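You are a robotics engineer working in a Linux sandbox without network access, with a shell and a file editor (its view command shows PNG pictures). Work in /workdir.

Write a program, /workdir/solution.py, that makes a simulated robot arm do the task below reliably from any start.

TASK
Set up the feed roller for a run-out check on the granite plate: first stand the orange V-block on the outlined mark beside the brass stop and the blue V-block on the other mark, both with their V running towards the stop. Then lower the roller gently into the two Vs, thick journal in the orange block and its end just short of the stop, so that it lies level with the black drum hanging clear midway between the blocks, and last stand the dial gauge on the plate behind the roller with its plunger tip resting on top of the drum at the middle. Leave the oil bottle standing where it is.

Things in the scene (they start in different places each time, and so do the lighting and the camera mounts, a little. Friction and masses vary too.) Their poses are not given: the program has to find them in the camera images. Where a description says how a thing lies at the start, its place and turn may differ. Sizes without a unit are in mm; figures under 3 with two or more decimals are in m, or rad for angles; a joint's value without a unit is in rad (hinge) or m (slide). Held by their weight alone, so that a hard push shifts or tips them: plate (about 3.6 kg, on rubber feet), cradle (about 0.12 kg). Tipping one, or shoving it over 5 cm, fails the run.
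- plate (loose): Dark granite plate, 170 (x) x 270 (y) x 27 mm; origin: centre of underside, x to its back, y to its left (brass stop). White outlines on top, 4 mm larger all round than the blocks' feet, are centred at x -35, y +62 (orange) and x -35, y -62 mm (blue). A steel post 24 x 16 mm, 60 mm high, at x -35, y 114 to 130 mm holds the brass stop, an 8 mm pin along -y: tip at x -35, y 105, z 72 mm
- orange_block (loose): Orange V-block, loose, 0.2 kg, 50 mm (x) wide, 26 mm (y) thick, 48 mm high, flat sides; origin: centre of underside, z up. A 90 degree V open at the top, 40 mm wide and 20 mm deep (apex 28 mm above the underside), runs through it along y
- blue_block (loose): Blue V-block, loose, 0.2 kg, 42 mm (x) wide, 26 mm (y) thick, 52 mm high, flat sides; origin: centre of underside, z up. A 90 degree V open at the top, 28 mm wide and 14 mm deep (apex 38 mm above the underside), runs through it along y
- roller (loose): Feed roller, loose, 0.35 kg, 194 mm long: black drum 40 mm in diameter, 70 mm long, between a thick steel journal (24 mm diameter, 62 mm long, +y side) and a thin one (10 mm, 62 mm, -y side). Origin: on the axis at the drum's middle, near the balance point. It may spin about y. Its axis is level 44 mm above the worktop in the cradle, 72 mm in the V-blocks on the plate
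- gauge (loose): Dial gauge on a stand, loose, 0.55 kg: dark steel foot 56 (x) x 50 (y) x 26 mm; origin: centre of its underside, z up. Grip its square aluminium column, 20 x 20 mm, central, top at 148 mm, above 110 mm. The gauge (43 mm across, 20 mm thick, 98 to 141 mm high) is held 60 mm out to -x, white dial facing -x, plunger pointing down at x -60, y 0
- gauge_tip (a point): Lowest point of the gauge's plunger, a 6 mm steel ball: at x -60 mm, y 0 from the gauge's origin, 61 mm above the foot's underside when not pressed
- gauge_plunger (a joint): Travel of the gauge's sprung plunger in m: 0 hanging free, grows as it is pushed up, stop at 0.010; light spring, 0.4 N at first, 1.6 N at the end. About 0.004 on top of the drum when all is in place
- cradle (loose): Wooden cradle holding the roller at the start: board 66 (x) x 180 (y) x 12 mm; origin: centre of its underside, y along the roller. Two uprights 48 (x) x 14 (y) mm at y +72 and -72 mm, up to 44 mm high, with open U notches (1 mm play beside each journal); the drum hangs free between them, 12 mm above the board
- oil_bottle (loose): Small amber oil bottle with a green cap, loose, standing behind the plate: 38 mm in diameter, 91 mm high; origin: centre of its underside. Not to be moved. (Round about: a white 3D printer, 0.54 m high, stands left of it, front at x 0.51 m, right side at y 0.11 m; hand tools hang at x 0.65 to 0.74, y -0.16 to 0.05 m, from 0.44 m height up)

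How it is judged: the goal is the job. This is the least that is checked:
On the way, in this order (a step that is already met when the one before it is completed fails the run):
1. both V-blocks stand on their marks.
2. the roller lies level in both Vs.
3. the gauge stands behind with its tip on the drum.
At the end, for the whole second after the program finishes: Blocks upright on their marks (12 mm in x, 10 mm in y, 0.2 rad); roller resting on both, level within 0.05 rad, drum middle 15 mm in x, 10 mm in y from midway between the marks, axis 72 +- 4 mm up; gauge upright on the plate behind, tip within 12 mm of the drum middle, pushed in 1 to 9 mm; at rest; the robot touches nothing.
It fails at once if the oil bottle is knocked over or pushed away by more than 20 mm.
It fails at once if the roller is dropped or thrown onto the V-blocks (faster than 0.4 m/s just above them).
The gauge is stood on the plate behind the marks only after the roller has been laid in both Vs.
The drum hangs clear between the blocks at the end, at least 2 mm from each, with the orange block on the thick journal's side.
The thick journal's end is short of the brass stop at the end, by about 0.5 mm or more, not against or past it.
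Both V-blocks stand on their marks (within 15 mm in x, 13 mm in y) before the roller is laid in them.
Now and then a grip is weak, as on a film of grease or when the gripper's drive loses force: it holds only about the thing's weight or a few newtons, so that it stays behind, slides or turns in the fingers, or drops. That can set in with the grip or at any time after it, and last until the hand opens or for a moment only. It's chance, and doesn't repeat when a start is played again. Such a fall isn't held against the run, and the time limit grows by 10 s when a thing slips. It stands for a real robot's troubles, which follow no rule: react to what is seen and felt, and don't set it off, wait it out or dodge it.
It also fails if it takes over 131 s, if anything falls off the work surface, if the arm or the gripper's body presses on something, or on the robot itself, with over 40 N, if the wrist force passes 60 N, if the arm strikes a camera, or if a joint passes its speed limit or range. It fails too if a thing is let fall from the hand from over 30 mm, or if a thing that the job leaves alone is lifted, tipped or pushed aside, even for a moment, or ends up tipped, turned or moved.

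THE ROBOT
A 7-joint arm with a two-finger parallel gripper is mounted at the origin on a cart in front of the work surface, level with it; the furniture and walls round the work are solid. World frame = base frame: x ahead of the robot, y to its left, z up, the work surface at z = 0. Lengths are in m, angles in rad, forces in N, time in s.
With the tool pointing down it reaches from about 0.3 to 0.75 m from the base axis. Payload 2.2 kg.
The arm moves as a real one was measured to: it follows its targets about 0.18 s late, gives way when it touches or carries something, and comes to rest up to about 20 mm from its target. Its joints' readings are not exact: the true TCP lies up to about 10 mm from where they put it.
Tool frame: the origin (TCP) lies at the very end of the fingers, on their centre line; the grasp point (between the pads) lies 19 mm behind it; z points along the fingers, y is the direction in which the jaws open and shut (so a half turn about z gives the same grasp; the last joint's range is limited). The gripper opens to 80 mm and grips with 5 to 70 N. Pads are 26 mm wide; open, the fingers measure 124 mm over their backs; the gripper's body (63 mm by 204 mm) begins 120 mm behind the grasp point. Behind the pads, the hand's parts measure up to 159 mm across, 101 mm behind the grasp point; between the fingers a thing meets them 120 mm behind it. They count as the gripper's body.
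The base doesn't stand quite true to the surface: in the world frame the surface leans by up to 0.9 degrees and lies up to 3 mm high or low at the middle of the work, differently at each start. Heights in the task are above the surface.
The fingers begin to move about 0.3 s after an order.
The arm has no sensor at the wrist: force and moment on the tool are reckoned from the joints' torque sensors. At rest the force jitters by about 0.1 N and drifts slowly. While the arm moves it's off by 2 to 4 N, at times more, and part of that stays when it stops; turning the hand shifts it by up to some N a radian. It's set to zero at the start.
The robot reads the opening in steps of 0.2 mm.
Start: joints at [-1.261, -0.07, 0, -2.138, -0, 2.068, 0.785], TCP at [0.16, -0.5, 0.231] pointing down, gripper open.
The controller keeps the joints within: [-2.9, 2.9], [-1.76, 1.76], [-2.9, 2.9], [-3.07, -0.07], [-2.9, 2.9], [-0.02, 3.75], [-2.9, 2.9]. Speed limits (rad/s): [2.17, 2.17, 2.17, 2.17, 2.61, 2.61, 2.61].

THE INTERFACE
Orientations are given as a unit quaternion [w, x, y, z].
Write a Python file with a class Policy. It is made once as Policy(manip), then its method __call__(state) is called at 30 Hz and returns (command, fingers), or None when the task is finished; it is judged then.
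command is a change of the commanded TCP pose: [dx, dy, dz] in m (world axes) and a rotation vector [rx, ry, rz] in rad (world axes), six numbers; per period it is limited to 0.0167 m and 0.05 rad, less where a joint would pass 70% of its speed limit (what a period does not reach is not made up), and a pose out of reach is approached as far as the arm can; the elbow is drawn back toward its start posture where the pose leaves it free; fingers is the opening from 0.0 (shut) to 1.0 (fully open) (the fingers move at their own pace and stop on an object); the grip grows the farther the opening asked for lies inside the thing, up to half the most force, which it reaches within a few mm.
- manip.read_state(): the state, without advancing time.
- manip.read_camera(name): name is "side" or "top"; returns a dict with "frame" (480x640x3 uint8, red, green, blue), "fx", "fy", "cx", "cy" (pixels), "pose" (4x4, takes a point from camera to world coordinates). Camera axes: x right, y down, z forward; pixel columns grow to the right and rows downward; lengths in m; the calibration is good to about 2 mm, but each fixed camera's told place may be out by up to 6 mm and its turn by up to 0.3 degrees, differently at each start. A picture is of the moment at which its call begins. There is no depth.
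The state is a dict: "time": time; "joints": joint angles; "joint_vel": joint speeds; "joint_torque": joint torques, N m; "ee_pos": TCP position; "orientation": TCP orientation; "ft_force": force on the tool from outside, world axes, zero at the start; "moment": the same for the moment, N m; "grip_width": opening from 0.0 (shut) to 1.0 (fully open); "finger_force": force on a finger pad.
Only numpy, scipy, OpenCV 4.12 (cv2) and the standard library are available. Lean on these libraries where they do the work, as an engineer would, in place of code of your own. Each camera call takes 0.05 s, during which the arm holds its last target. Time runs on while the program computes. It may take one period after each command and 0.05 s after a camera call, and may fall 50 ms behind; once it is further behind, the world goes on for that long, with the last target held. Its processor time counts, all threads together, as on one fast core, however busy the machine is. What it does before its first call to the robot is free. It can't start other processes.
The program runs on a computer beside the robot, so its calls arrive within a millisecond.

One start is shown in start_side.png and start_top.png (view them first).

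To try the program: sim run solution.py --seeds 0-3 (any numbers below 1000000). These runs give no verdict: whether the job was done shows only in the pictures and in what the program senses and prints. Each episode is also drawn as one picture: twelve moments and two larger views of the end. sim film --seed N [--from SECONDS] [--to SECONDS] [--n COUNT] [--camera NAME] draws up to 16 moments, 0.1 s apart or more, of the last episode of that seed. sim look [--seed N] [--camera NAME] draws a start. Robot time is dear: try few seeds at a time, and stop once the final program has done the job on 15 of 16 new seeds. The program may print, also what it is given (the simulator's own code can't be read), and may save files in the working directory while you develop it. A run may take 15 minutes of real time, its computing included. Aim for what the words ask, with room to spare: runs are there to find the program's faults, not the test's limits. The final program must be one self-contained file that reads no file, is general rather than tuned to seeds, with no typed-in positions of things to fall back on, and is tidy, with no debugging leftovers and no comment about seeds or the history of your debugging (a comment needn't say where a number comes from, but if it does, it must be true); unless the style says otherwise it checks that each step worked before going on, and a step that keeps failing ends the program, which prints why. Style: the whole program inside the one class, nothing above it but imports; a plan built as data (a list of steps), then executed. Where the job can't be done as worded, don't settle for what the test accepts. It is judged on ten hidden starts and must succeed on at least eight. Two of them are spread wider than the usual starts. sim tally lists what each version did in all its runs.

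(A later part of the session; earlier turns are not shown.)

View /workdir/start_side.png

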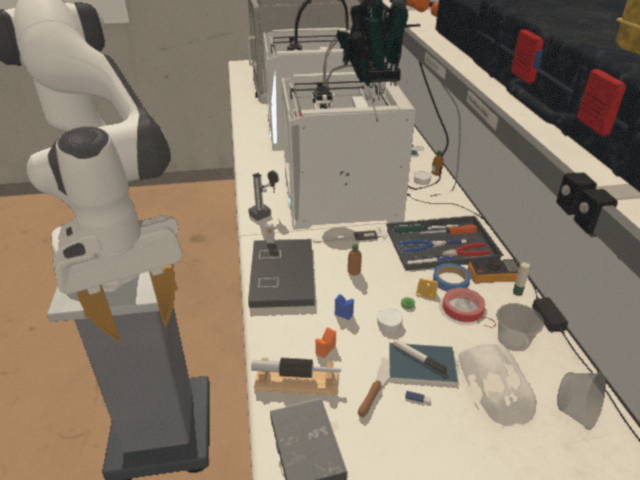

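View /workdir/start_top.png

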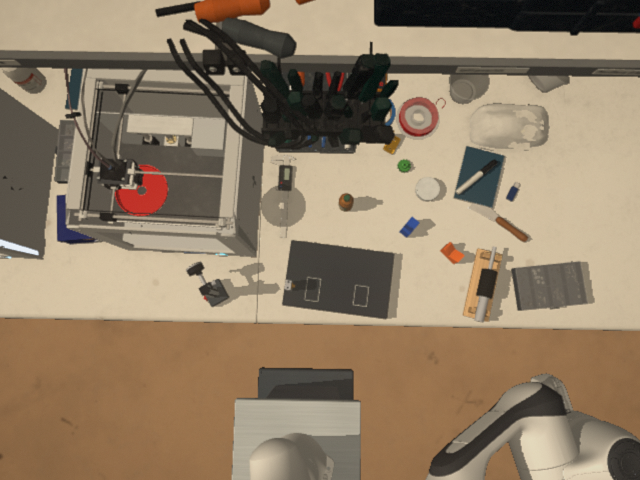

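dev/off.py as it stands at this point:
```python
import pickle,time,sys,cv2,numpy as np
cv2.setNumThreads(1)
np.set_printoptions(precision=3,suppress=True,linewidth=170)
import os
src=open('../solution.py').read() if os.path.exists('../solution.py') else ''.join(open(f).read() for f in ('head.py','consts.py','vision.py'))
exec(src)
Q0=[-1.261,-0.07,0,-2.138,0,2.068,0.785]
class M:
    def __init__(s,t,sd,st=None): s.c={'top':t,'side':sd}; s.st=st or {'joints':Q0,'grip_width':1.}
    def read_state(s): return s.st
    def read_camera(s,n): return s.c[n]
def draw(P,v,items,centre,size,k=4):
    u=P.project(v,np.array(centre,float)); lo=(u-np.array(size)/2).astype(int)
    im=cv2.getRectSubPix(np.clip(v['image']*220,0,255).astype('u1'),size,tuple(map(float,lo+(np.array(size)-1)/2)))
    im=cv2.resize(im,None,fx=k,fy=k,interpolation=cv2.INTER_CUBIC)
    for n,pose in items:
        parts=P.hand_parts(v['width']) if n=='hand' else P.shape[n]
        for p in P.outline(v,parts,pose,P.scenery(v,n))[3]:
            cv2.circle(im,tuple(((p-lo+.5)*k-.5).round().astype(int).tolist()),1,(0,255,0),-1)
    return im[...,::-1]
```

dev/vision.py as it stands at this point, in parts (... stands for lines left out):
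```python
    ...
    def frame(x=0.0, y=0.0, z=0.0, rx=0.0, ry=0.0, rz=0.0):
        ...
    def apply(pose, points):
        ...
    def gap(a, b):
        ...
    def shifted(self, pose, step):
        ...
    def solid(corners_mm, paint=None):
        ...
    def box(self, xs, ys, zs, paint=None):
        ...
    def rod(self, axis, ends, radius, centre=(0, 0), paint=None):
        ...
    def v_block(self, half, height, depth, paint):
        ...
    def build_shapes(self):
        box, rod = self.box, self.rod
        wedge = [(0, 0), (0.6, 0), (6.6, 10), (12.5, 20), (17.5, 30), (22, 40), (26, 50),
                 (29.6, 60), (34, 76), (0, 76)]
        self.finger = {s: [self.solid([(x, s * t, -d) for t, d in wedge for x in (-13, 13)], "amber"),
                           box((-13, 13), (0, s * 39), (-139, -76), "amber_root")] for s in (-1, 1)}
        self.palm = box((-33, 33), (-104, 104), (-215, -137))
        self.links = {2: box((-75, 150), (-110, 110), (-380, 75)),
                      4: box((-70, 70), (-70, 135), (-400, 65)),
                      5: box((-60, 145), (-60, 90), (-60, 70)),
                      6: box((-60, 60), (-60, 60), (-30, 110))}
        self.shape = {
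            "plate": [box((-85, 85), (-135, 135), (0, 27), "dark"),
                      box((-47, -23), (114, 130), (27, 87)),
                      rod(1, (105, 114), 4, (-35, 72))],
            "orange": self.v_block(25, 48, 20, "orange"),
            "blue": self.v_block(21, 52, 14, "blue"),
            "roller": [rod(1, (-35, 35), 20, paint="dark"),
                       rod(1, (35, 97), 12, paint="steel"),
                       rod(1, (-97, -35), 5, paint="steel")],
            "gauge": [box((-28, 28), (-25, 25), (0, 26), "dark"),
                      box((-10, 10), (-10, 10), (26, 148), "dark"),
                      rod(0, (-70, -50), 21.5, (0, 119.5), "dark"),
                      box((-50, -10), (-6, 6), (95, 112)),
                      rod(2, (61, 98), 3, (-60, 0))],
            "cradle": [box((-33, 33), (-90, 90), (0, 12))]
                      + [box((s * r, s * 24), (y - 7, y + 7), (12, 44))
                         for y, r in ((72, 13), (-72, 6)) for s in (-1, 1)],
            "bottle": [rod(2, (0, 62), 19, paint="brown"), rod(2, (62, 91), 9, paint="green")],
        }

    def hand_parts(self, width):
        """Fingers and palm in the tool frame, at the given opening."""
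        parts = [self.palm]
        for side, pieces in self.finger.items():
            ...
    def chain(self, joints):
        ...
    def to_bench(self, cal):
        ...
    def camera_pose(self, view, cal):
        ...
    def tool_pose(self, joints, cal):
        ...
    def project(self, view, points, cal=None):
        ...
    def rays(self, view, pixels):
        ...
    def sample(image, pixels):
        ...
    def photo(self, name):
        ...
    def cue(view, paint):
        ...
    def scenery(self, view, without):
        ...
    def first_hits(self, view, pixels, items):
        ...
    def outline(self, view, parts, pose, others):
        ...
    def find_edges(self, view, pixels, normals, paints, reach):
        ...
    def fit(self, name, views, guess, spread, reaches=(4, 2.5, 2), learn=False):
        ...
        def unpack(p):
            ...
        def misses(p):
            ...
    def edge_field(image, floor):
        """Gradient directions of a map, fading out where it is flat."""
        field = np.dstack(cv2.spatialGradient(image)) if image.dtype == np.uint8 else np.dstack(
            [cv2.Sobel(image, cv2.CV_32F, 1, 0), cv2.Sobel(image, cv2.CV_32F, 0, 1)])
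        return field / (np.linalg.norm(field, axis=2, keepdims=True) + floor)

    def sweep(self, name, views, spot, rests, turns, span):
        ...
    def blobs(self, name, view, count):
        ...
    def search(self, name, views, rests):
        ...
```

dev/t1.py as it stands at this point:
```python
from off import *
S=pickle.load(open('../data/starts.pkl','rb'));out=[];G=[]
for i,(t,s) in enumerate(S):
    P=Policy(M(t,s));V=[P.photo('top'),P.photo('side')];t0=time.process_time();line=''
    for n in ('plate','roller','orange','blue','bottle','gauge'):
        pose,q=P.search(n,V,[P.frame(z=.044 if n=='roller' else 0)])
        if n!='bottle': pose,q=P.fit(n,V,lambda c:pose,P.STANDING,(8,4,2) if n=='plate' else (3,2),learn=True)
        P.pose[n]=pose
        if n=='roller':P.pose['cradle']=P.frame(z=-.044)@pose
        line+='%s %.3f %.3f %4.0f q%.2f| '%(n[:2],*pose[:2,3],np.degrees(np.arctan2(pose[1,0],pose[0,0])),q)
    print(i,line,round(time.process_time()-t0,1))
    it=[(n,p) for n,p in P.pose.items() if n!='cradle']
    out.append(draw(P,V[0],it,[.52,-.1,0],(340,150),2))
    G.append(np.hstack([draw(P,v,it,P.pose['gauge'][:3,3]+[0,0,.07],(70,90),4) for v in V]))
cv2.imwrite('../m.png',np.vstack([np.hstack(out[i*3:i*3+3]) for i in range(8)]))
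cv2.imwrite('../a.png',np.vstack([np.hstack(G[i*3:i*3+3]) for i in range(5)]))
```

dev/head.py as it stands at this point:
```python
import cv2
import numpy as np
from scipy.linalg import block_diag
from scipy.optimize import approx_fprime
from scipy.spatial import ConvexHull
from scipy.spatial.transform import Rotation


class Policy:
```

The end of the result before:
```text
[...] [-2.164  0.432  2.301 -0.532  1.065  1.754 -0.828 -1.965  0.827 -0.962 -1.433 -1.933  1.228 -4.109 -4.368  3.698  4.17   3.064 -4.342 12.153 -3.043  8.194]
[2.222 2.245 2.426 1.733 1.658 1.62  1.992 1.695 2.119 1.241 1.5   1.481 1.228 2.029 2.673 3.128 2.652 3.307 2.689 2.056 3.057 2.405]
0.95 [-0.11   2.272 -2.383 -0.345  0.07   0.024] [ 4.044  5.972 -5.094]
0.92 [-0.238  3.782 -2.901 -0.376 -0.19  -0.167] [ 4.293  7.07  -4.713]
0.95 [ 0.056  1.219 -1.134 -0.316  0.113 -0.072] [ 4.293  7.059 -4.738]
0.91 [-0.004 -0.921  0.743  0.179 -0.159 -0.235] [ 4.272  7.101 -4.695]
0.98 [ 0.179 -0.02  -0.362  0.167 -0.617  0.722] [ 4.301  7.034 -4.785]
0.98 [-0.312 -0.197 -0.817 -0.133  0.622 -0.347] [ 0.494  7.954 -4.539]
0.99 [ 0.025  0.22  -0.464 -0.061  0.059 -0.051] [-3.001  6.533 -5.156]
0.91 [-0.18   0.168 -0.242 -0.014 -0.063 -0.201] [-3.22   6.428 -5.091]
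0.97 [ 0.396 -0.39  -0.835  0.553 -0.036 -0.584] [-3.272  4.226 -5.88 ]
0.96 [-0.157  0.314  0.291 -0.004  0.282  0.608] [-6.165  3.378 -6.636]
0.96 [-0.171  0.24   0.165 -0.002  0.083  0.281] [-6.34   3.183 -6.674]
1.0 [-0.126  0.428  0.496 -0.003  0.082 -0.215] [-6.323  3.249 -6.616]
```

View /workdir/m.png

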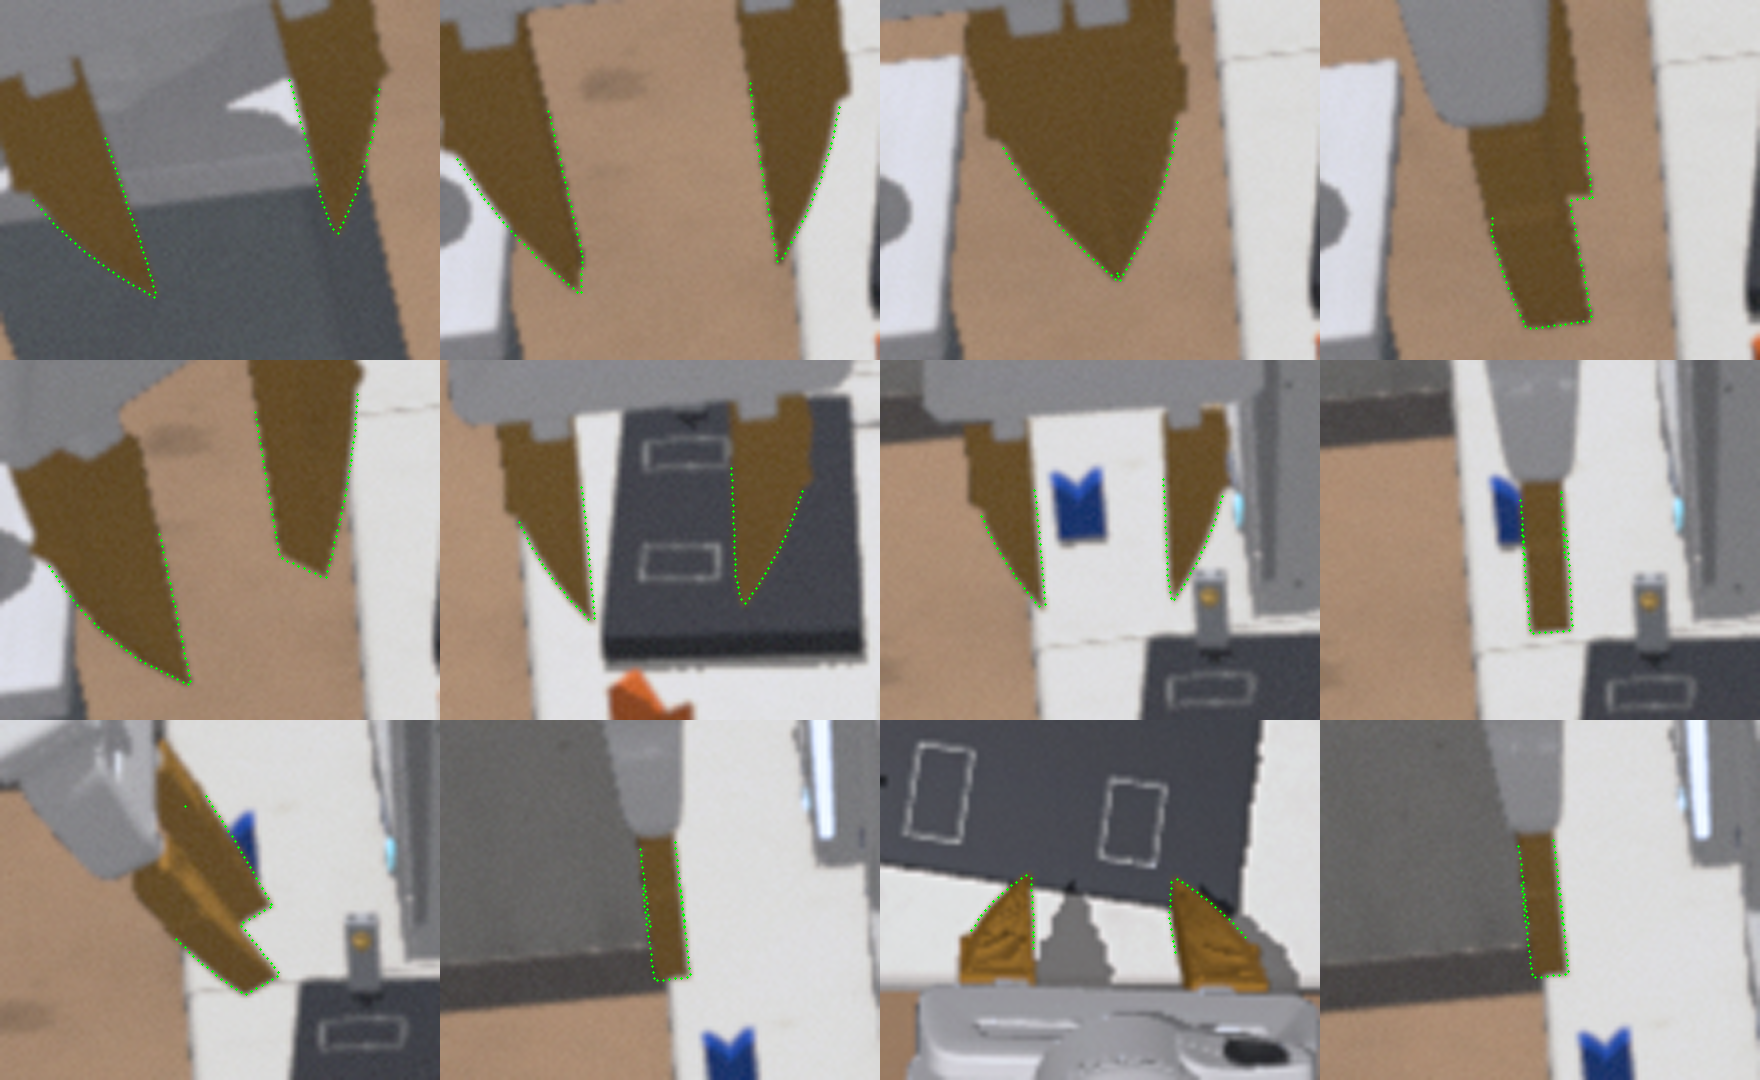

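```bash
cd /workdir/dev; cat > head.py <<'E'
from collections import deque
from itertools import product

import cv2
import numpy as np
from scipy.linalg import block_diag
from scipy.optimize import approx_fprime
from scipy.spatial import ConvexHull
from scipy.spatial.transform import Rotation


class Policy:
    """Sets up a feed roller for a run-out check: two V-blocks, the roller, then the dial gauge.

    Things and fingers are located by fitting their outlines to both cameras; the same fits
    calibrate the cameras, the bench and the joint readings against one another. The job is a
    list of steps, each with a check. Actions are generators that yield one command per period.
    Lengths are in m, except in the shape definitions, which are in mm.
    """

    class Setback(Exception):
        """An action could not be completed; the message says why."""

E
cat > consts.py <<'E'
    PERIOD = 1 / 30
    LAG = 6                                    # periods by which the arm trails its target
    OPENING = 0.08
    ARM = [(0, 0.333, 0), (0, 0, -1), (0, 0.316, 1), (0.0825, 0, 1), (-0.0825, 0.384, -1),
           (0, 0, 1), (0.088, 0, 1)]           # modified Denavit-Hartenberg a, d, sin(alpha)
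    JOINT_RANGE = np.array([[-2.9, -1.76, -2.9, -3.07, -2.9, -0.02, -2.9],
                            [2.9, 1.76, 2.9, -0.07, 2.9, 3.75, 2.9]])

    BENCH = (0.30, 0.84), (-0.66, 0.46)        # x and y range that is searched
    PRINTER = 0.51, 0.11, 0.54                 # its front, right side and height
    HANGING_TOOLS = (0.65, -0.16, 0.44), (0.74, 0.05, 1.0)
    MAP_CORNER, MAP_CELL, MAP_SHAPE = np.array([-0.1, -0.8]), 0.002, (500, 700)
    PLATE_TOP, CRADLE_AXIS = 0.027, 0.044

    # Where each thing belongs on the plate, and how far off (x, y, z, turn) it may be.
    GOAL = {"orange": (-0.035, 0.062, 0.027), "blue": (-0.035, -0.062, 0.027),
            "roller": (-0.035, 0.0, 0.072), "gauge": (0.025, 0.0, 0.027)}
    TOLERANCE = {"orange": (0.005, 0.006, 0.003, 0.12), "blue": (0.005, 0.006, 0.003, 0.12),
                 "roller": (0.007, 0.0055, 0.004, 0.08), "gauge": (0.006, 0.008, 0.003, 0.12)}

    GOOD_FIT = 0.45                            # least share of an outline that must match
    STANDING = (0.01, 0.01, 0.0003, 0.003, 0.003, 0.2)    # pose uncertainty of a thing at rest
    BLOB = {"plate": (0.17, 0.027), "orange": (0.035, 0.04), "blue": (0.035, 0.04),
            "roller": (0.045, 0.05), "gauge": (0.05, 0.04), "bottle": (0.035, 0.06)}  # size, height

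    # Stances (x, y, z, lean about x, lean about y, yaw) of the tool.
    SHOW_FINGERS = [(0.47, -0.38, 0.21, -0.33, -0.42, -0.68), (0.50, -0.05, 0.20, 0.0, -0.55, 0.0)]
    STAND_CLEAR = {"left": (0.33, 0.30, 0.24, 0, 0, 0.0), "right": (0.20, -0.50, 0.26, 0, 0, -1.2)}

    def __init__(self, manip):
        cv2.setNumThreads(1)
        self.flange = self.frame(z=0.3123, rz=-0.785)
        self.down = self.frame(rx=np.pi)
        self.build_shapes()
        self.manip = manip
        self.cal = np.zeros(22)
        doubt = np.r_[([0.0035] * 3 + [0.0025] * 3) * 2, 0.002, 0.008, 0.008, [0.007] * 7]
        self.cal_info = np.diag(doubt ** -2.0)
        self.white, self.pose, self.seen_in = {}, {}, {}
        self.held = self.in_hand = self.held_width = None
        self.state = self.sent = self.target = self.posture = None
        self.trail, self.forces = deque(maxlen=self.LAG), deque(maxlen=4)
        self.trim, self.opening = np.zeros(6), self.OPENING

        self.plan = [
            {"title": "survey the bench", "do": self.survey, "check": self.all_found, "on": ()},
            {"title": "stand the orange block", "do": self.transfer, "check": self.misplaced, "on": ("orange",)},
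            {"title": "stand the blue block", "do": self.transfer, "check": self.misplaced, "on": ("blue",)},
            {"title": "lay the roller in the Vs", "do": self.transfer, "check": self.misplaced, "on": ("roller",)},
            {"title": "stand the gauge", "do": self.transfer, "check": self.misplaced, "on": ("gauge",)},
            {"title": "inspect the set-up", "do": self.inspect, "check": self.uninspected, "on": ()},
        ]
        self.inspected = False
        self.program = self.execute()

    def __call__(self, state):
        self.state = state
        self.forces.append(state["ft_force"])
        if self.sent is None:
            self.posture = np.array(state["joints"])
            self.sent = self.chain(self.posture)[-1]
            self.target = self.stance(self.tool())
        command = next(self.program, None)
        return None if command is None else (command, self.opening / self.OPENING)

    # ------------------------------------------------------------------ the plan

    def execute(self, tries=5):
        """Always work on the first step whose check fails, so that undone work is redone."""
        attempts = [0] * len(self.plan)
        setback = None
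        while True:
            faults = ((i, step["check"](*step["on"])) for i, step in enumerate(self.plan))
            index, fault = next(((i, f) for i, f in faults if f), (None, None))
            if index is None:
                print("Done: the roller is set up for the run-out check.")
                return
            step = self.plan[index]
            if attempts[index] == tries:
                print(f"Giving up: cannot {step['title']}: {setback or fault}.")
                return
            if attempts[index]:
                print(f"{self.state['time']:.0f} s: trying again to {step['title']}: {setback or fault}.")
            attempts[index] += 1
            setback = None
            try:
                yield from step["do"](*step["on"])
            except self.Setback as reason:
                setback = reason

    def all_found(self):
        missing = [name for name in self.shape if name not in self.seen_in and name != "cradle"]
        return missing and "not seen: " + ", ".join(missing)

    def uninspected(self):
        return not self.inspected and "not inspected"

    def misplaced(self, name):
        """What is wrong with where a thing was last seen, if anything."""
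        if name not in self.pose:
            return f"the {name} is out of sight"
        plate = self.pose["plate"]
        local = np.linalg.inv(plate) @ self.pose[name]
        off = np.linalg.inv(plate) @ self.goal(name)
        off = local[:3, 3] - off[:3, 3]
        along = abs(local[1, 1]) if name in ("orange", "blue") else local[1, 1]
        turn = np.arccos(np.clip(along if name == "roller" else min(along, local[2, 2]), -1, 1))
        if np.any(np.abs(np.r_[off, turn]) > self.TOLERANCE[name]):
            return f"it is off by {np.round(off * 1000, 1)} mm and {turn:.2f} rad"
        return None

    def goal(self, name):
        """Where a thing belongs. The roller follows the Vs, and the gauge follows the drum."""
        plate = self.pose["plate"]
        goal = self.frame(*self.GOAL[name])
        if name in ("roller", "gauge") and not (self.misplaced("orange") or self.misplaced("blue")):
            thick, thin = (self.apply(np.linalg.inv(plate), self.pose[b][:3, 3]) for b in ("orange", "blue"))
            line = self.frame((thick[0] + thin[0]) / 2, rz=np.arctan2(thin[0] - thick[0], thick[1] - thin[1]))
            goal = line @ self.frame(-self.GOAL["roller"][0]) @ goal
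        return plate @ goal

    # ------------------------------------------------------------------- actions

    def survey(self):
        """Find everything, and calibrate by showing the fingers to both cameras."""
        if self.seen_in:
            yield from self.travel(self.STAND_CLEAR["right"])
        views = self.photos()
        for name in ("plate", "roller", "orange", "blue", "bottle", "gauge"):
            rest = self.frame(z=self.CRADLE_AXIS if name == "roller" else 0)
            pose, quality = self.search(name, views, [rest])
            if quality > self.GOOD_FIT:
                reaches = (8, 4, 2) if name == "plate" else (3, 2)
                self.pose[name], _ = self.fit(name, views, lambda _: pose, self.STANDING, reaches,
                                              learn=name != "bottle")
                self.seen_in[name] = views
                if name == "roller":
                    self.pose["cradle"] = self.frame(z=-self.CRADLE_AXIS) @ self.pose[name]
        for stance in self.SHOW_FINGERS:
            yield from self.glide(stance)
            yield from self.pause(0.4)
            if not self.sight_fingers(self.photos(), (8, 4, 2, 2)):
                self.seen_in.pop("plate", None)
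                raise self.Setback("the fingers are not seen in the cameras")
        self.refresh()
        if "roller" in self.pose:
            self.pose["cradle"] = self.frame(z=-self.CRADLE_AXIS) @ self.pose["roller"]

    def transfer(self, name):
        """Take a thing to its goal, then look where it ended up."""
        self.inspected = False
        if name not in self.pose:
            yield from self.find(name)
        move = self.choose_move(name, [self.goal(name)])
        try:
            yield from self.pick(name, move)
            yield from self.place(name, move, self.goal(name))
        except self.Setback:
            yield from self.let_go(name, move)
            raise
        yield from self.let_go(name, move)

    def pick(self, name, move):
        self.opening = move["open"]
        yield from self.travel(self.stance(self.pose[name] @ move["pick"]), above=0.012)
        yield from self.pause(0.3)
        self.sight_fingers([self.photo("side")], (3, 2))
        self.refresh()
        grasp = self.stance(self.pose[name] @ move["pick"])
        yield from self.settle(np.r_[grasp[:2], self.target[2], grasp[3:]], 0.002)
        if (yield from self.lower(grasp, 0.07, 12)):
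            raise self.Setback(f"the fingers met something on the way down to the {name}")
        yield from self.settle(grasp, 0.001)
        self.opening = 0.0
        yield from self.fingers_done()
        width = self.state["grip_width"] * self.OPENING
        if abs(width - move["width"]) > 0.004:
            raise self.Setback(f"the fingers closed to {width * 1000:.0f} mm on the {name}")
        self.in_hand = np.linalg.inv(self.tool()) @ self.pose[name] @ move["pick"] @ np.linalg.inv(move["place"])
        self.in_hand[1, 3] = 0
        self.in_hand = self.squared(self.in_hand, np.linalg.inv(move["place"]))
        self.held, self.held_width = name, width

    def squared(self, in_hand, planned):
        """The pose in the hand once the jaws have aligned the thing: free only about their axis."""
        out = self.frame(ry=self.gap(in_hand, planned)[4]) @ planned
        out[:3, 3] = in_hand[:3, 3]
        return out

    def place(self, name, move, goal):
        goal = goal @ move["turn"]
        yield from self.travel(self.stance(goal @ np.linalg.inv(self.in_hand)), above=0.012)
        yield from self.pause(0.2)
        self.check_hold()
        stance = self.stance(goal @ np.linalg.inv(self.in_hand))
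        yield from self.settle(np.r_[stance[:2], self.target[2], stance[3:]], 0.002)
        near = stance + (0, 0, 0.008, 0, 0, 0)
        if not (yield from self.lower(near, 0.06, 10)):
            yield from self.settle(near, 0.001)
            yield from self.lower(stance - (0, 0, 0.005, 0, 0, 0), 0.015, 5, landing=True)

    def check_hold(self):
        view = self.photo("side")
        guess = self.tool_pose(view["joints"], self.cal) @ self.in_hand
        pose, quality = self.fit(self.held, [view], lambda _: guess, (0.002, 0.002, 0.004, 0.05, 0.05, 0.05))
        self.log("hold", quality, self.gap(pose, guess) * 1000)

    def let_go(self, name, move):
        """Open, rise clear and look where the thing is."""
        if self.held:
            self.pose[name] = self.tool() @ self.in_hand
        self.held, self.opening = None, move["release"]
        yield from self.fingers_done()
        top = self.apply(self.pose[name], np.vstack([p["corners"] for p in self.shape[name]]))[:, 2].max()
        yield from self.glide(np.r_[self.target[:2], max(top + 0.04, self.target[2]), self.target[3:]])
        yield from self.pause(0.2)
        views = self.photos()
        for other in self.GOAL:
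            if other == name or other in self.pose and not self.misplaced(other):
                self.confirm(other, views)

    def confirm(self, name, views):
        """Look for a thing where it is believed to rest; forget it if it is not there."""
        believed = self.pose[name]
        if np.linalg.norm((believed - self.goal(name))[:3, 3]) < 0.012:
            believed = self.frame(z=self.goal(name)[2, 3] - believed[2, 3]) @ believed
        pose, quality = self.fit(name, views, lambda _: believed, self.STANDING)
        self.log("confirm", name, quality, self.gap(pose, self.goal(name)) * 1000)
        if quality > self.GOOD_FIT:
            self.pose[name], self.seen_in[name] = pose, views
        elif name != "gauge":
            del self.pose[name]

    def find(self, name):
        raise self.Setback("lost")
        yield

    def inspect(self):
        yield from self.travel(self.STAND_CLEAR["left"])
        yield from self.pause(0.3)
        views = self.photos()
        for name in self.GOAL:
            self.confirm(name, views)
        self.inspected = True

    def log(self, *a):
        pass

    def photos(self):
        return [self.photo("top"), self.photo("side")]

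    def sight_fingers(self, views, reaches):
        """Update the calibration from the fingers' outline; True if they were recognised."""
        before = self.tool()
        _, quality = self.fit("hand", views, lambda cal: self.tool_pose(views[-1]["joints"], cal),
                              [0.0005] * 3 + [0.0015] * 3, reaches, learn=True)
        self.log("fingers", quality, self.gap(self.tool(), before) * 1000)
        self.rebase()
        return quality > self.GOOD_FIT

    def refresh(self):
        """Fit the things again to the pictures they were last seen in, with the newest calibration."""
        for name, pose in list(self.pose.items()):
            if name in self.seen_in:
                fitted, quality = self.fit(name, self.seen_in[name], lambda _: pose, self.STANDING, (3, 2))
                if quality > self.GOOD_FIT:
                    self.pose[name] = fitted

E
cat > motion.py <<'E'
    # ------------------------------------------------------------------ planning

    def stance(self, pose):
        """A tool pose as (x, y, z, lean about x, lean about y, yaw), the yaw unwrapped so that
        the last joint is as near to the middle of its range as can be."""
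        axis = np.cross((0, 0, -1), pose[:3, 2])
        lean = axis / (np.linalg.norm(axis) + 1e-12) * np.arccos(np.clip(-pose[2, 2], -1, 1))
        upright = self.frame(0, 0, 0, *-lean) @ pose
        middle = np.arctan2(pose[1, 3], pose[0, 3]) + np.pi / 4
        yaw = middle + (np.arctan2(upright[1, 0], upright[0, 0]) - middle + np.pi) % (2 * np.pi) - np.pi
        return np.r_[pose[:3, 3], lean[:2], yaw]

    def pose_of(self, stance):
        return self.frame(*stance[:5]) @ self.frame(rz=stance[5]) @ self.down

    def reach(self, stance):
        """Joint angles for a stance, with the elbow drawn to its start posture; None if out of reach."""
        goal, bearing = self.pose_of(stance), np.arctan2(stance[1], stance[0])
        joints = np.array([bearing, 0.1, 0, -2.3, 0, 2.4, bearing + np.pi / 4 - stance[5]])
        for k in range(16):
            frames = np.array(self.chain(joints))
            miss = self.gap(goal, frames[-1])
            axes, origins = frames[:7, :3, 2], frames[:7, :3, 3]
            jacobian = np.c_[np.cross(axes, frames[-1, :3, 3] - origins), axes].T
            pull = 0.5 * (self.posture - joints) * (k < 12) * (0, 0, 1, 0, 0, 0, 0)
            joints = joints + np.clip(pull + np.linalg.pinv(jacobian) @ (miss - jacobian @ pull), -0.4, 0.4)
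        low, high = self.JOINT_RANGE
        margin = (0.1, 0.1, 0.1, 0.06, 0.1, 0.1, 0.3)
        within = np.all((joints > low + margin) & (joints < high - margin))
        return joints if within and np.abs(miss).max() < 0.002 else None

    @staticmethod
    def skin(parts, spacing=0.012):
        """Points along the edges and face diagonals of convex parts."""
        points = []
        for part in parts:
            corners = part["corners"]
            faces = ConvexHull(corners).simplices
            for a, b in np.unique(np.sort(np.c_[faces, np.roll(faces, 1, 1)].reshape(-1, 2, 3)
                                          .transpose(0, 2, 1).reshape(-1, 2)), axis=0):
                count = int(np.linalg.norm(corners[a] - corners[b]) / spacing) + 2
                points.append(np.linspace(corners[a], corners[b], count))
        points = np.vstack(points)
        return points[np.unique(np.round(points / 0.005), axis=0, return_index=True)[1]]

    def hand_skin(self, width):
        """Points on the fingers, the palm and the wrist, in the tool frame."""
        return np.vstack([self.body_skin] + [self.finger_skin[s] + (0, s * width / 2, 0) for s in (-1, 1)])

    def relief(self, without, margins, extra=()):
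        """Height maps of the bench, with the things on it widened by each of the margins."""
        heights = np.zeros(self.MAP_SHAPE, np.float32)
        front, right, top = self.PRINTER
        tops = [(top, np.array([(x, y) for x in (front, 1.0) for y in (right, 1.0)]))]
        placed = [(pose, part) for name, pose in self.pose.items() if name != without
                  for part in self.shape[name]]
        if "bottle" in self.pose:
            placed.append((self.pose["bottle"], self.bottle_berth))
        for pose, part in placed + list(extra):
            corners = self.apply(pose, part["corners"])
            tops.append((corners[:, 2].max(), corners[:, :2]))
        for top, corners in sorted(tops, key=lambda item: item[0]):
            cells = np.round((corners - self.MAP_CORNER) / self.MAP_CELL).astype(np.int32)
            cv2.fillConvexPoly(heights, cv2.convexHull(cells[:, ::-1].copy()), float(top))
        sizes = [2 * round(margin / self.MAP_CELL) + 1 for margin in margins]
        return [cv2.dilate(heights, cv2.getStructuringElement(cv2.MORPH_ELLIPSE, (n, n))) for n in sizes]

    def headroom(self, heights, points):
        """How far each point lies above a height map."""
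        cells = np.round((points[..., :2] - self.MAP_CORNER) / self.MAP_CELL).astype(int)
        cells = np.clip(cells, 0, np.array(self.MAP_SHAPE) - 1)
        return points[..., 2] - heights[cells[..., 0], cells[..., 1]]

    def under_tools(self, points):
        """Whether any of the points comes close to the hanging tools."""
        low, high = np.array(self.HANGING_TOOLS)
        return np.any(np.all((points > low - 0.015) & (points < high + 0.015), axis=-1), axis=-1)

    def grasps(self, name):
        """Ways to hold a thing: (tool pose in the thing's frame, width between the pads, dislike)."""
        def grasp(centre, yaw, lean, beyond):
            return self.frame(z=centre, rz=yaw) @ self.frame(ry=lean) @ self.down @ self.frame(z=beyond)

        yaws, leans = np.arange(4) * np.pi / 2, np.radians([0, 15, -15, 30, -30, 45, -45])
        if name == "roller":
            return [(grasp(0, yaw, 0, 0.016), 0.040, 0) for yaw in yaws[1::2]]
        if name == "gauge":
            return [(grasp(0.133, yaw, lean, 0.016 - 0.007 * abs(lean)), 0.020, 3 * abs(lean) + 0.3 * (k % 2 == 0))
                    for (k, yaw), lean in product(enumerate(yaws), leans[:5])]
        across = 0.050 if name == "orange" else 0.042
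        return [(grasp(0.030, yaw, lean, 0.014 - 0.004 * abs(lean)), across if k % 2 else 0.026, 3 * abs(lean))
                for (k, yaw), lean in product(enumerate(yaws), leans)]

    def choose_move(self, name, goals):
        """The grasp and goal that leave the hand the most room, at both ends, within the arm's reach."""
        margins = (0.002, 0.004, 0.006, 0.010, 0.016)
        risks = (12, 5, 2, 0.8, 0)
        overhang = self.shape[name][2:4] if name == "gauge" else []
        at_start = self.relief(name, margins, [(self.pose[name], part) for part in overhang])
        at_goal = self.relief(name, margins) if overhang else at_start

        def risk(maps, pose, width, spares):
            """Cost of the tool standing at a pose, and the opening to use there."""
            options = [(np.inf, width)]
            for spare, dislike in spares if pose[2, 2] < -0.6 else ():
                opening = min(width + spare, self.OPENING)
                points = self.apply(pose, self.hand_skin(opening))
                if not self.under_tools(points):
                    options += [(r + dislike, opening) for r, m in zip(risks, maps)
                                if self.headroom(m, points).min() > 0.003]
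            return min(options)

        source = self.pose[name]
        spins, turns = [0.0], [np.eye(4)]
        if name == "roller":
            spins = np.arctan2(-source[2, 0], source[2, 2]) * -1 + np.radians([0, 10, -10, 20, -20, 30, -30])
        elif name != "gauge":
            turns.append(self.frame(rz=np.pi))
        moves = []
        for (grasp, width, dislike), spin in product(self.grasps(name), spins):
            pick = self.frame(ry=spin) @ grasp
            roll = abs((source @ pick)[2, 1])
            if name != "roller" and roll > 0.3:
                continue
            cost, opening = risk(at_start, source @ pick, width, ((0.022 + 0.03 * roll, 0), (0.012 + 0.03 * roll, 1.5)))
            for goal, turn in product(goals, turns) if np.isfinite(cost) else ():
                end_cost, release = risk(at_goal, goal @ turn @ grasp, width, ((0.018, 0), (0.009, 0.5)))
                ends = self.stance(source @ pick), self.stance(goal @ turn @ grasp)
                turning = abs(ends[0][5] - self.target[5]) + 2 * abs(ends[1][5] - ends[0][5])
                moves.append({"cost": cost + end_cost + dislike + 3 * roll + 0.15 * turning, "ends": ends,
                              "pick": pick, "place": grasp, "goal": goal, "turn": turn,
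                              "width": width, "open": opening, "release": release})
        for move in sorted(moves, key=lambda m: m["cost"]):
            if np.isfinite(move["cost"]) and all(self.reach(end) is not None for end in move["ends"]):
                self.log("move", name, move["cost"], move["width"], move["open"], move["release"], move["ends"])
                return move
        raise self.Setback(f"there is no room to grip the {name}")

    def route(self, end, above):
        """A level curve from the present target to above a stance, as short and low as is safe."""
        start = self.target
        points = self.hand_skin(self.held_width if self.held else max(self.opening, self.state["grip_width"] * self.OPENING))
        if self.held:
            points = np.vstack([points, self.apply(self.in_hand, self.thing_skin[self.held])])
        wide, narrow = (np.maximum(m, self.PLATE_TOP + 0.003) for m in self.relief(self.held, (0.016, 0.004)))
        share = np.linspace(0, 1, 25)[:, None]
        options = []
        for timing in (1, 2.5, 0.4):
            turning = share ** timing if timing >= 1 else 1 - (1 - share) ** (1 / timing)
            angles = start[3:] + turning * (end[3:] - start[3:])
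            turned = np.array([self.apply(self.pose_of(np.r_[0, 0, 0, a]), points) for a in angles])
            for dx, dy in [(0, 0)] + list(product((-0.2, -0.1, 0.0, 0.1, 0.2), (-0.12, 0.0, 0.12))):
                pull = 2 * share * (1 - share) * (dx, dy)
                path = start[:2] + share * (end[:2] - start[:2]) + pull
                swept = turned + np.c_[path, np.zeros(len(path))][:, None]
                at_ends = np.minimum(np.linalg.norm(path - path[0], axis=1), np.linalg.norm(path - path[-1], axis=1)) < 0.03
                need = -self.headroom(wide, swept).min(1)
                squeeze = at_ends & (need > 0.3)
                need[squeeze] = -self.headroom(narrow, swept[squeeze]).min(1, initial=np.inf)
                height = max(need.max() + 0.012, end[2] + above, start[2] if self.held else 0)
                radius = np.linalg.norm(path, axis=1)
                if height > 0.33 or radius.min() < min(0.34, radius[0], radius[-1]) - 0.005 or radius.max() > 0.76 \
                        or self.under_tools(swept + (0, 0, height)).any():
                    continue
                cost = np.linalg.norm(np.diff(path, axis=0), axis=1).sum() + 0.02 * (timing != 1)
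                cost += (5 if self.held else 1.5) * height
                if self.held:
                    cost += 8 * np.maximum(0.41 - path[:, 0], 0).mean()
                options.append((cost, np.c_[path, np.full(len(path), height), angles]))
        if not options:
            raise self.Setback("there is no free way for the hand")
        return min(options, key=lambda option: option[0])[1]

    # -------------------------------------------------------------------- motion

    def tool(self):
        return self.tool_pose(np.array(self.state["joints"]), self.cal)

    def rebase(self):
        """Take the arm's present pose for the target, without moving it."""
        offset = self.gap(self.chain(self.state["joints"])[-1], self.tool())
        self.target = self.stance(self.tool())
        self.trim = self.gap(self.sent, self.shifted(self.tool(), offset))
        self.trail.clear()

    def steer(self, stance, gain):
        """One period's command. An integral trim removes the error that friction and load leave."""
        if self.held and self.state["grip_width"] * self.OPENING < self.held_width - 0.004:
            raise self.Setback(f"the {self.held} slipped out of the fingers")
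        self.target = np.array(stance, float)
        wanted, tool = self.pose_of(self.target), self.tool()
        self.trail.append(wanted)
        self.trim += np.multiply(gain, self.PERIOD) * self.gap(self.trail[0], tool)
        self.trim = np.clip(self.trim, -0.03, 0.03) * (1, 1, 1, 0, 0, 0) + np.clip(self.trim, -0.08, 0.08) * (0, 0, 0, 1, 1, 1)
        reading_error = self.gap(self.chain(self.state["joints"])[-1], tool)
        command = self.gap(self.shifted(self.shifted(wanted, reading_error), self.trim), self.sent)
        command /= max(1, np.linalg.norm(command[:3]) / 0.016, np.linalg.norm(command[3:]) / 0.049)
        self.sent = self.shifted(self.sent, command)
        return command

    def pause(self, seconds, gain=2.5):
        for _ in range(round(seconds / self.PERIOD)):
            yield self.steer(self.target, gain)

    def glide(self, *stances):
        """Move smoothly from the present target through the stances."""
        path = np.vstack([self.target, *stances])
        speed, spin = (0.28, 1.1) if self.held else (0.42, 1.3)
        steps = np.diff(path, axis=0)
        clock = np.r_[0, np.cumsum(1e-6 + np.maximum(np.linalg.norm(steps[:, :3], axis=1) / speed,
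                                                     np.linalg.norm(steps[:, 3:], axis=1) / spin))]
        count = int(max(1.5 * clock[-1], 1.3 * np.sqrt(clock[-1])) / self.PERIOD) + 1
        for u in np.arange(1, count + 1) / count:
            moment = clock[-1] * u * u * (3 - 2 * u)
            yield self.steer([np.interp(moment, clock, column) for column in path.T], 1.0)

    def travel(self, stance, above=0.0):
        """Rise, cross over everything in the way, and stop above the stance."""
        path = self.route(np.array(stance, float), above)
        self.log("route", self.held, path[0], path[12], path[-1])
        if path[0, 2] > self.target[2]:
            yield from self.glide(path[0])
            yield from self.pause(0.15, 1.0)
        else:
            path[:, 2] = np.linspace(self.target[2], path[-1, 2], len(path))
        yield from self.glide(*path[1:])

    def settle(self, stance, within, patience=1.2):
        """Go to a nearby stance and wait until the tool is really there."""
        yield from self.glide(stance)
        for _ in range(round(patience / self.PERIOD)):
            miss = self.gap(self.pose_of(stance), self.tool())
            if np.linalg.norm(miss[:3]) < within and np.linalg.norm(miss[3:]) < 10 * within:
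                break
            yield self.steer(stance, 3.0)
        self.log("settle", self.gap(self.pose_of(stance), self.tool()) * 1000)

    def lower(self, stance, speed, limit, landing=False):
        """Go down to a stance; stop and return True if the upward force grows by the limit."""
        start, unloaded = self.target, np.mean(self.forces, axis=0)[2]
        count = int(abs(start[2] - stance[2]) / speed / self.PERIOD) + 1
        gain = (2.5, 2.5, 0, 1, 1, 1) if landing else 2.5
        for k in range(1, count + self.LAG + 1):
            yield self.steer(start + min(k / count, 1) * (stance - start), gain)
            if np.mean(self.forces, axis=0)[2] - unloaded > limit:
                self.log("touch", (self.tool()[2, 3] - stance[2]) * 1000)
                if not landing:
                    self.target[2] = self.tool()[2, 3]
                return True
        self.log("notouch", (self.tool()[2, 3] - stance[2]) * 1000, np.mean(self.forces, axis=0)[2] - unloaded)
        return False

    def fingers_done(self):
        """Hold still until the fingers have stopped."""
        widths = deque(maxlen=5)
        yield from self.pause(0.35, 0)
        for _ in range(45):
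            widths.append(self.state["grip_width"] * self.OPENING)
            if len(widths) == widths.maxlen and np.ptp(widths) < 0.0005:
                return
            yield self.steer(self.target, 0)

E
python3 - <<'E'
s=open('vision.py').read()
s=s.replace('''rod(2, (62, 91), 9, paint="green")],
        }
''','''rod(2, (62, 91), 9, paint="green")],
        }
        self.bottle_berth = rod(2, (0, 100), 24)
        self.finger_skin = {side: self.skin(parts) for side, parts in self.finger.items()}
        self.body_skin = self.skin([self.palm, rod(2, (-400, -215), 55)], 0.04)
        self.thing_skin = {name: self.skin(self.shape[name], 0.02) for name in self.GOAL}
''')
s=s.replace('''        merged |= np.isfinite(outer_depth) & (painted[outer] == "dark") & (paints != "amber") \\
            & np.isin(paints, ("dark",)) | (np.isfinite(outer_depth) & (outer < len(parts)) & (paints == "steel"))
''','''        merged |= np.isfinite(outer_depth) & (outer < len(parts)) & (paints == "steel")
        paints = np.where(np.isfinite(outer_depth) & (painted[outer] == "dark") & (paints == "dark"), "steel", paints)
''')
s=s.replace('''        field = np.dstack(cv2.spatialGradient(image)) if image.dtype == np.uint8 else np.dstack(
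            [cv2.Sobel(image, cv2.CV_32F, 1, 0), cv2.Sobel(image, cv2.CV_32F, 0, 1)])
''','''        field = np.dstack([cv2.Sobel(image, cv2.CV_32F, 1, 0), cv2.Sobel(image, cv2.CV_32F, 0, 1)])
''')
open('vision.py','w').write(s)
E
cat > mk.sh <<'E'
cd /workdir/dev; cat head.py consts.py motion.py vision.py | sed -e :a -e '/^\n*$/{$d;N;ba' -e '}' > ../solution.py
sed 's/^class Policy:/class Base:/' ../solution.py > dbg.py; cat wrap.py >> dbg.py
E
cat > wrap.py <<'E'

import pickle,time
np.set_printoptions(precision=3,suppress=True,linewidth=200)
class Policy(Base):
    def __init__(s,m):
        s.rec=[];s.shots=[];s.ev=[]
        class Tap:
            def read_state(_): return m.read_state()
            def read_camera(_,n):
                st=m.read_state();c=m.read_camera(n);s.shots.append((n,st,c,s.cal.copy(),dict(s.pose),s.held,s.in_hand));return c
        super().__init__(Tap())
    def log(s,*a):
        print('%.1f'%s.state['time'],*[np.round(x,2 if np.ndim(x)==0 or np.abs(x).max()>7 else 3) if isinstance(x,(float,np.ndarray)) else x for x in a])
    def dump(s):
        k=int(abs(s.shots[0][2]['pose'][0,3])*1e7);print('id',k)
        pickle.dump((s.rec,s.shots),open('/workdir/data/r%d.pkl'%k,'wb'))
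    def __call__(s,st):
        try: r=super().__call__(st)
        except Exception:
            import traceback;print(traceback.format_exc());r=None
        s.rec.append((st,s.target.copy(),s.stance(s.tool()),s.held,s.opening))
        if r is None or (st['time']>129 and not hasattr(s,'d')): s.d=1;s.dump()
        return r
E
sh mk.sh
cat > t3.py <<'E'
from off import *
S=pickle.load(open('../data/starts.pkl','rb'));W=[]
for i,(t,s) in enumerate(S):
    P=Policy(M(t,s));P(dict(joints=np.array(Q0),grip_width=1.,ft_force=np.zeros(3),time=0));t0=time.process_time()
    W.append(dict(P.pose));P.target=np.array(P.SHOW_FINGERS[1]);line=''
    if i==0: print([P.reach(np.array(x)) for x in P.SHOW_FINGERS+list(P.STAND_CLEAR.values())],len(P.hand_skin(.05)))
    for n in P.GOAL:
        try:
            m=P.choose_move(n,[P.goal(n)]);P.opening=m['open'];a=P.route(m['ends'][0],.012);P.target=m['ends'][0]
            P.held=n;P.held_width=m['width'];P.in_hand=np.linalg.inv(m['place']);b=P.route(m['ends'][1],.012)
            line+='%s c%.1f w%d o%d r%d lean%2.0f h%3.0f lift%3.0f| '%(n[0],m['cost'],m['width']*1e3,m['open']*1e3,m['release']*1e3,np.degrees(np.linalg.norm(m['ends'][0][3:5])),a[0,2]*1e3,(b[0,2]-P.target[2])*1e3)
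            P.target=m['ends'][1]+[0,0,.08,0,0,0]
        except P.Setback as e: line+=str(e)+'|'
        P.held=None;P.pose[n]=P.goal(n)
    print(i,line,round(time.process_time()-t0,1))
pickle.dump(W,open('../data/worlds.pkl','wb'))
E
OMP_NUM_THREADS=1 python3 t3.py
```

```text
[array([-0.679, -0.114, -0.   , -2.498,  0.03 ,  2.918,  0.758]), array([-0.073, -0.408, -0.016, -2.827,  0.228,  2.963,  0.483]), array([ 0.738, -0.317,  0.   , -2.374,  0.   ,  2.057,  1.523]), array([-1.19 , -0.052,  0.   , -2.041,  0.   ,  1.989,  0.795])] 573
0 o c0.3 w50 o72 r68 lean 0 h 60 lift 42| b c0.3 w26 o48 r44 lean 0 h 99 lift 42| r c0.5 w40 o62 r57 lean 0 h 91 lift 68| g c1.3 w20 o42 r38 lean 0 h129 lift104|  0.6
1 o c0.3 w50 o72 r68 lean 0 h 63 lift 42| b c0.1 w42 o64 r60 lean 0 h 87 lift 42| r c0.7 w40 o62 r57 lean 0 h 91 lift 68| g c1.5 w20 o42 r38 lean 0 h160 lift104|  0.6
2 o c0.4 w50 o72 r68 lean 0 h 69 lift 42| b c0.4 w26 o48 r44 lean 0 h 87 lift 42| r c0.4 w40 o62 r57 lean 0 h 91 lift 67| g c1.5 w20 o42 r38 lean 0 h160 lift104|  0.6
3 o c3.1 w26 o48 r34 lean 0 h 99 lift 99| b c0.7 w42 o64 r60 lean 0 h 99 lift 42| r c0.7 w40 o62 r57 lean 0 h 96 lift137| g c1.1 w20 o42 r38 lean 0 h129 lift104|  0.6
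4 o c2.7 w26 o48 r34 lean 0 h 75 lift 99| b c0.3 w26 o48 r44 lean 0 h 99 lift 42| r c0.5 w40 o62 r57 lean 0 h 91 lift 67| g c1.8 w20 o42 r38 lean 0 h153 lift104|  0.6
5 o c0.3 w50 o72 r68 lean 0 h 60 lift 42| b c0.3 w26 o48 r44 lean 0 h 87 lift 42| r c0.5 w40 o62 r57 lean 0 h 91 lift 68| g c4.5 w20 o42 r38 lean30 h158 lift104|  0.6
6 o c1.1 w50 o72 r68 lean 0 h 59 lift 42| b c0.1 w42 o64 r60 lean 0 h 87 lift 42| r c0.7 w40 o62 r57 lean 0 h 91 lift 68| g c1.2 w20 o42 r38 lean 0 h160 lift104|  0.6
7 o c0.2 w50 o72 r68 lean 0 h106 lift 42| b c0.2 w42 o64 r60 lean 0 h 87 lift 42| r c0.7 w40 o62 r57 lean 0 h 91 lift 68| g c1.8 w20 o42 r38 lean 0 h160 lift104|  0.6
8 o c0.4 w50 o72 r68 lean 0 h106 lift 42| b c0.4 w42 o64 r60 lean 0 h 87 lift 42| r c0.7 w40 o62 r57 lean 0 h 77 lift 67| there is no free way for the hand| 0.6
Traceback (most recent call last):
  File "/workdir/dev/t3.py", line 9, in <module>
    m=P.choose_move(n,[P.goal(n)]);P.opening=m['open'];a=P.route(m['ends'][0],.012);P.target=m['ends'][0]
                       ~~~~~~^^^
  File "<string>", line 137, in goal
KeyError: 'plate'
```

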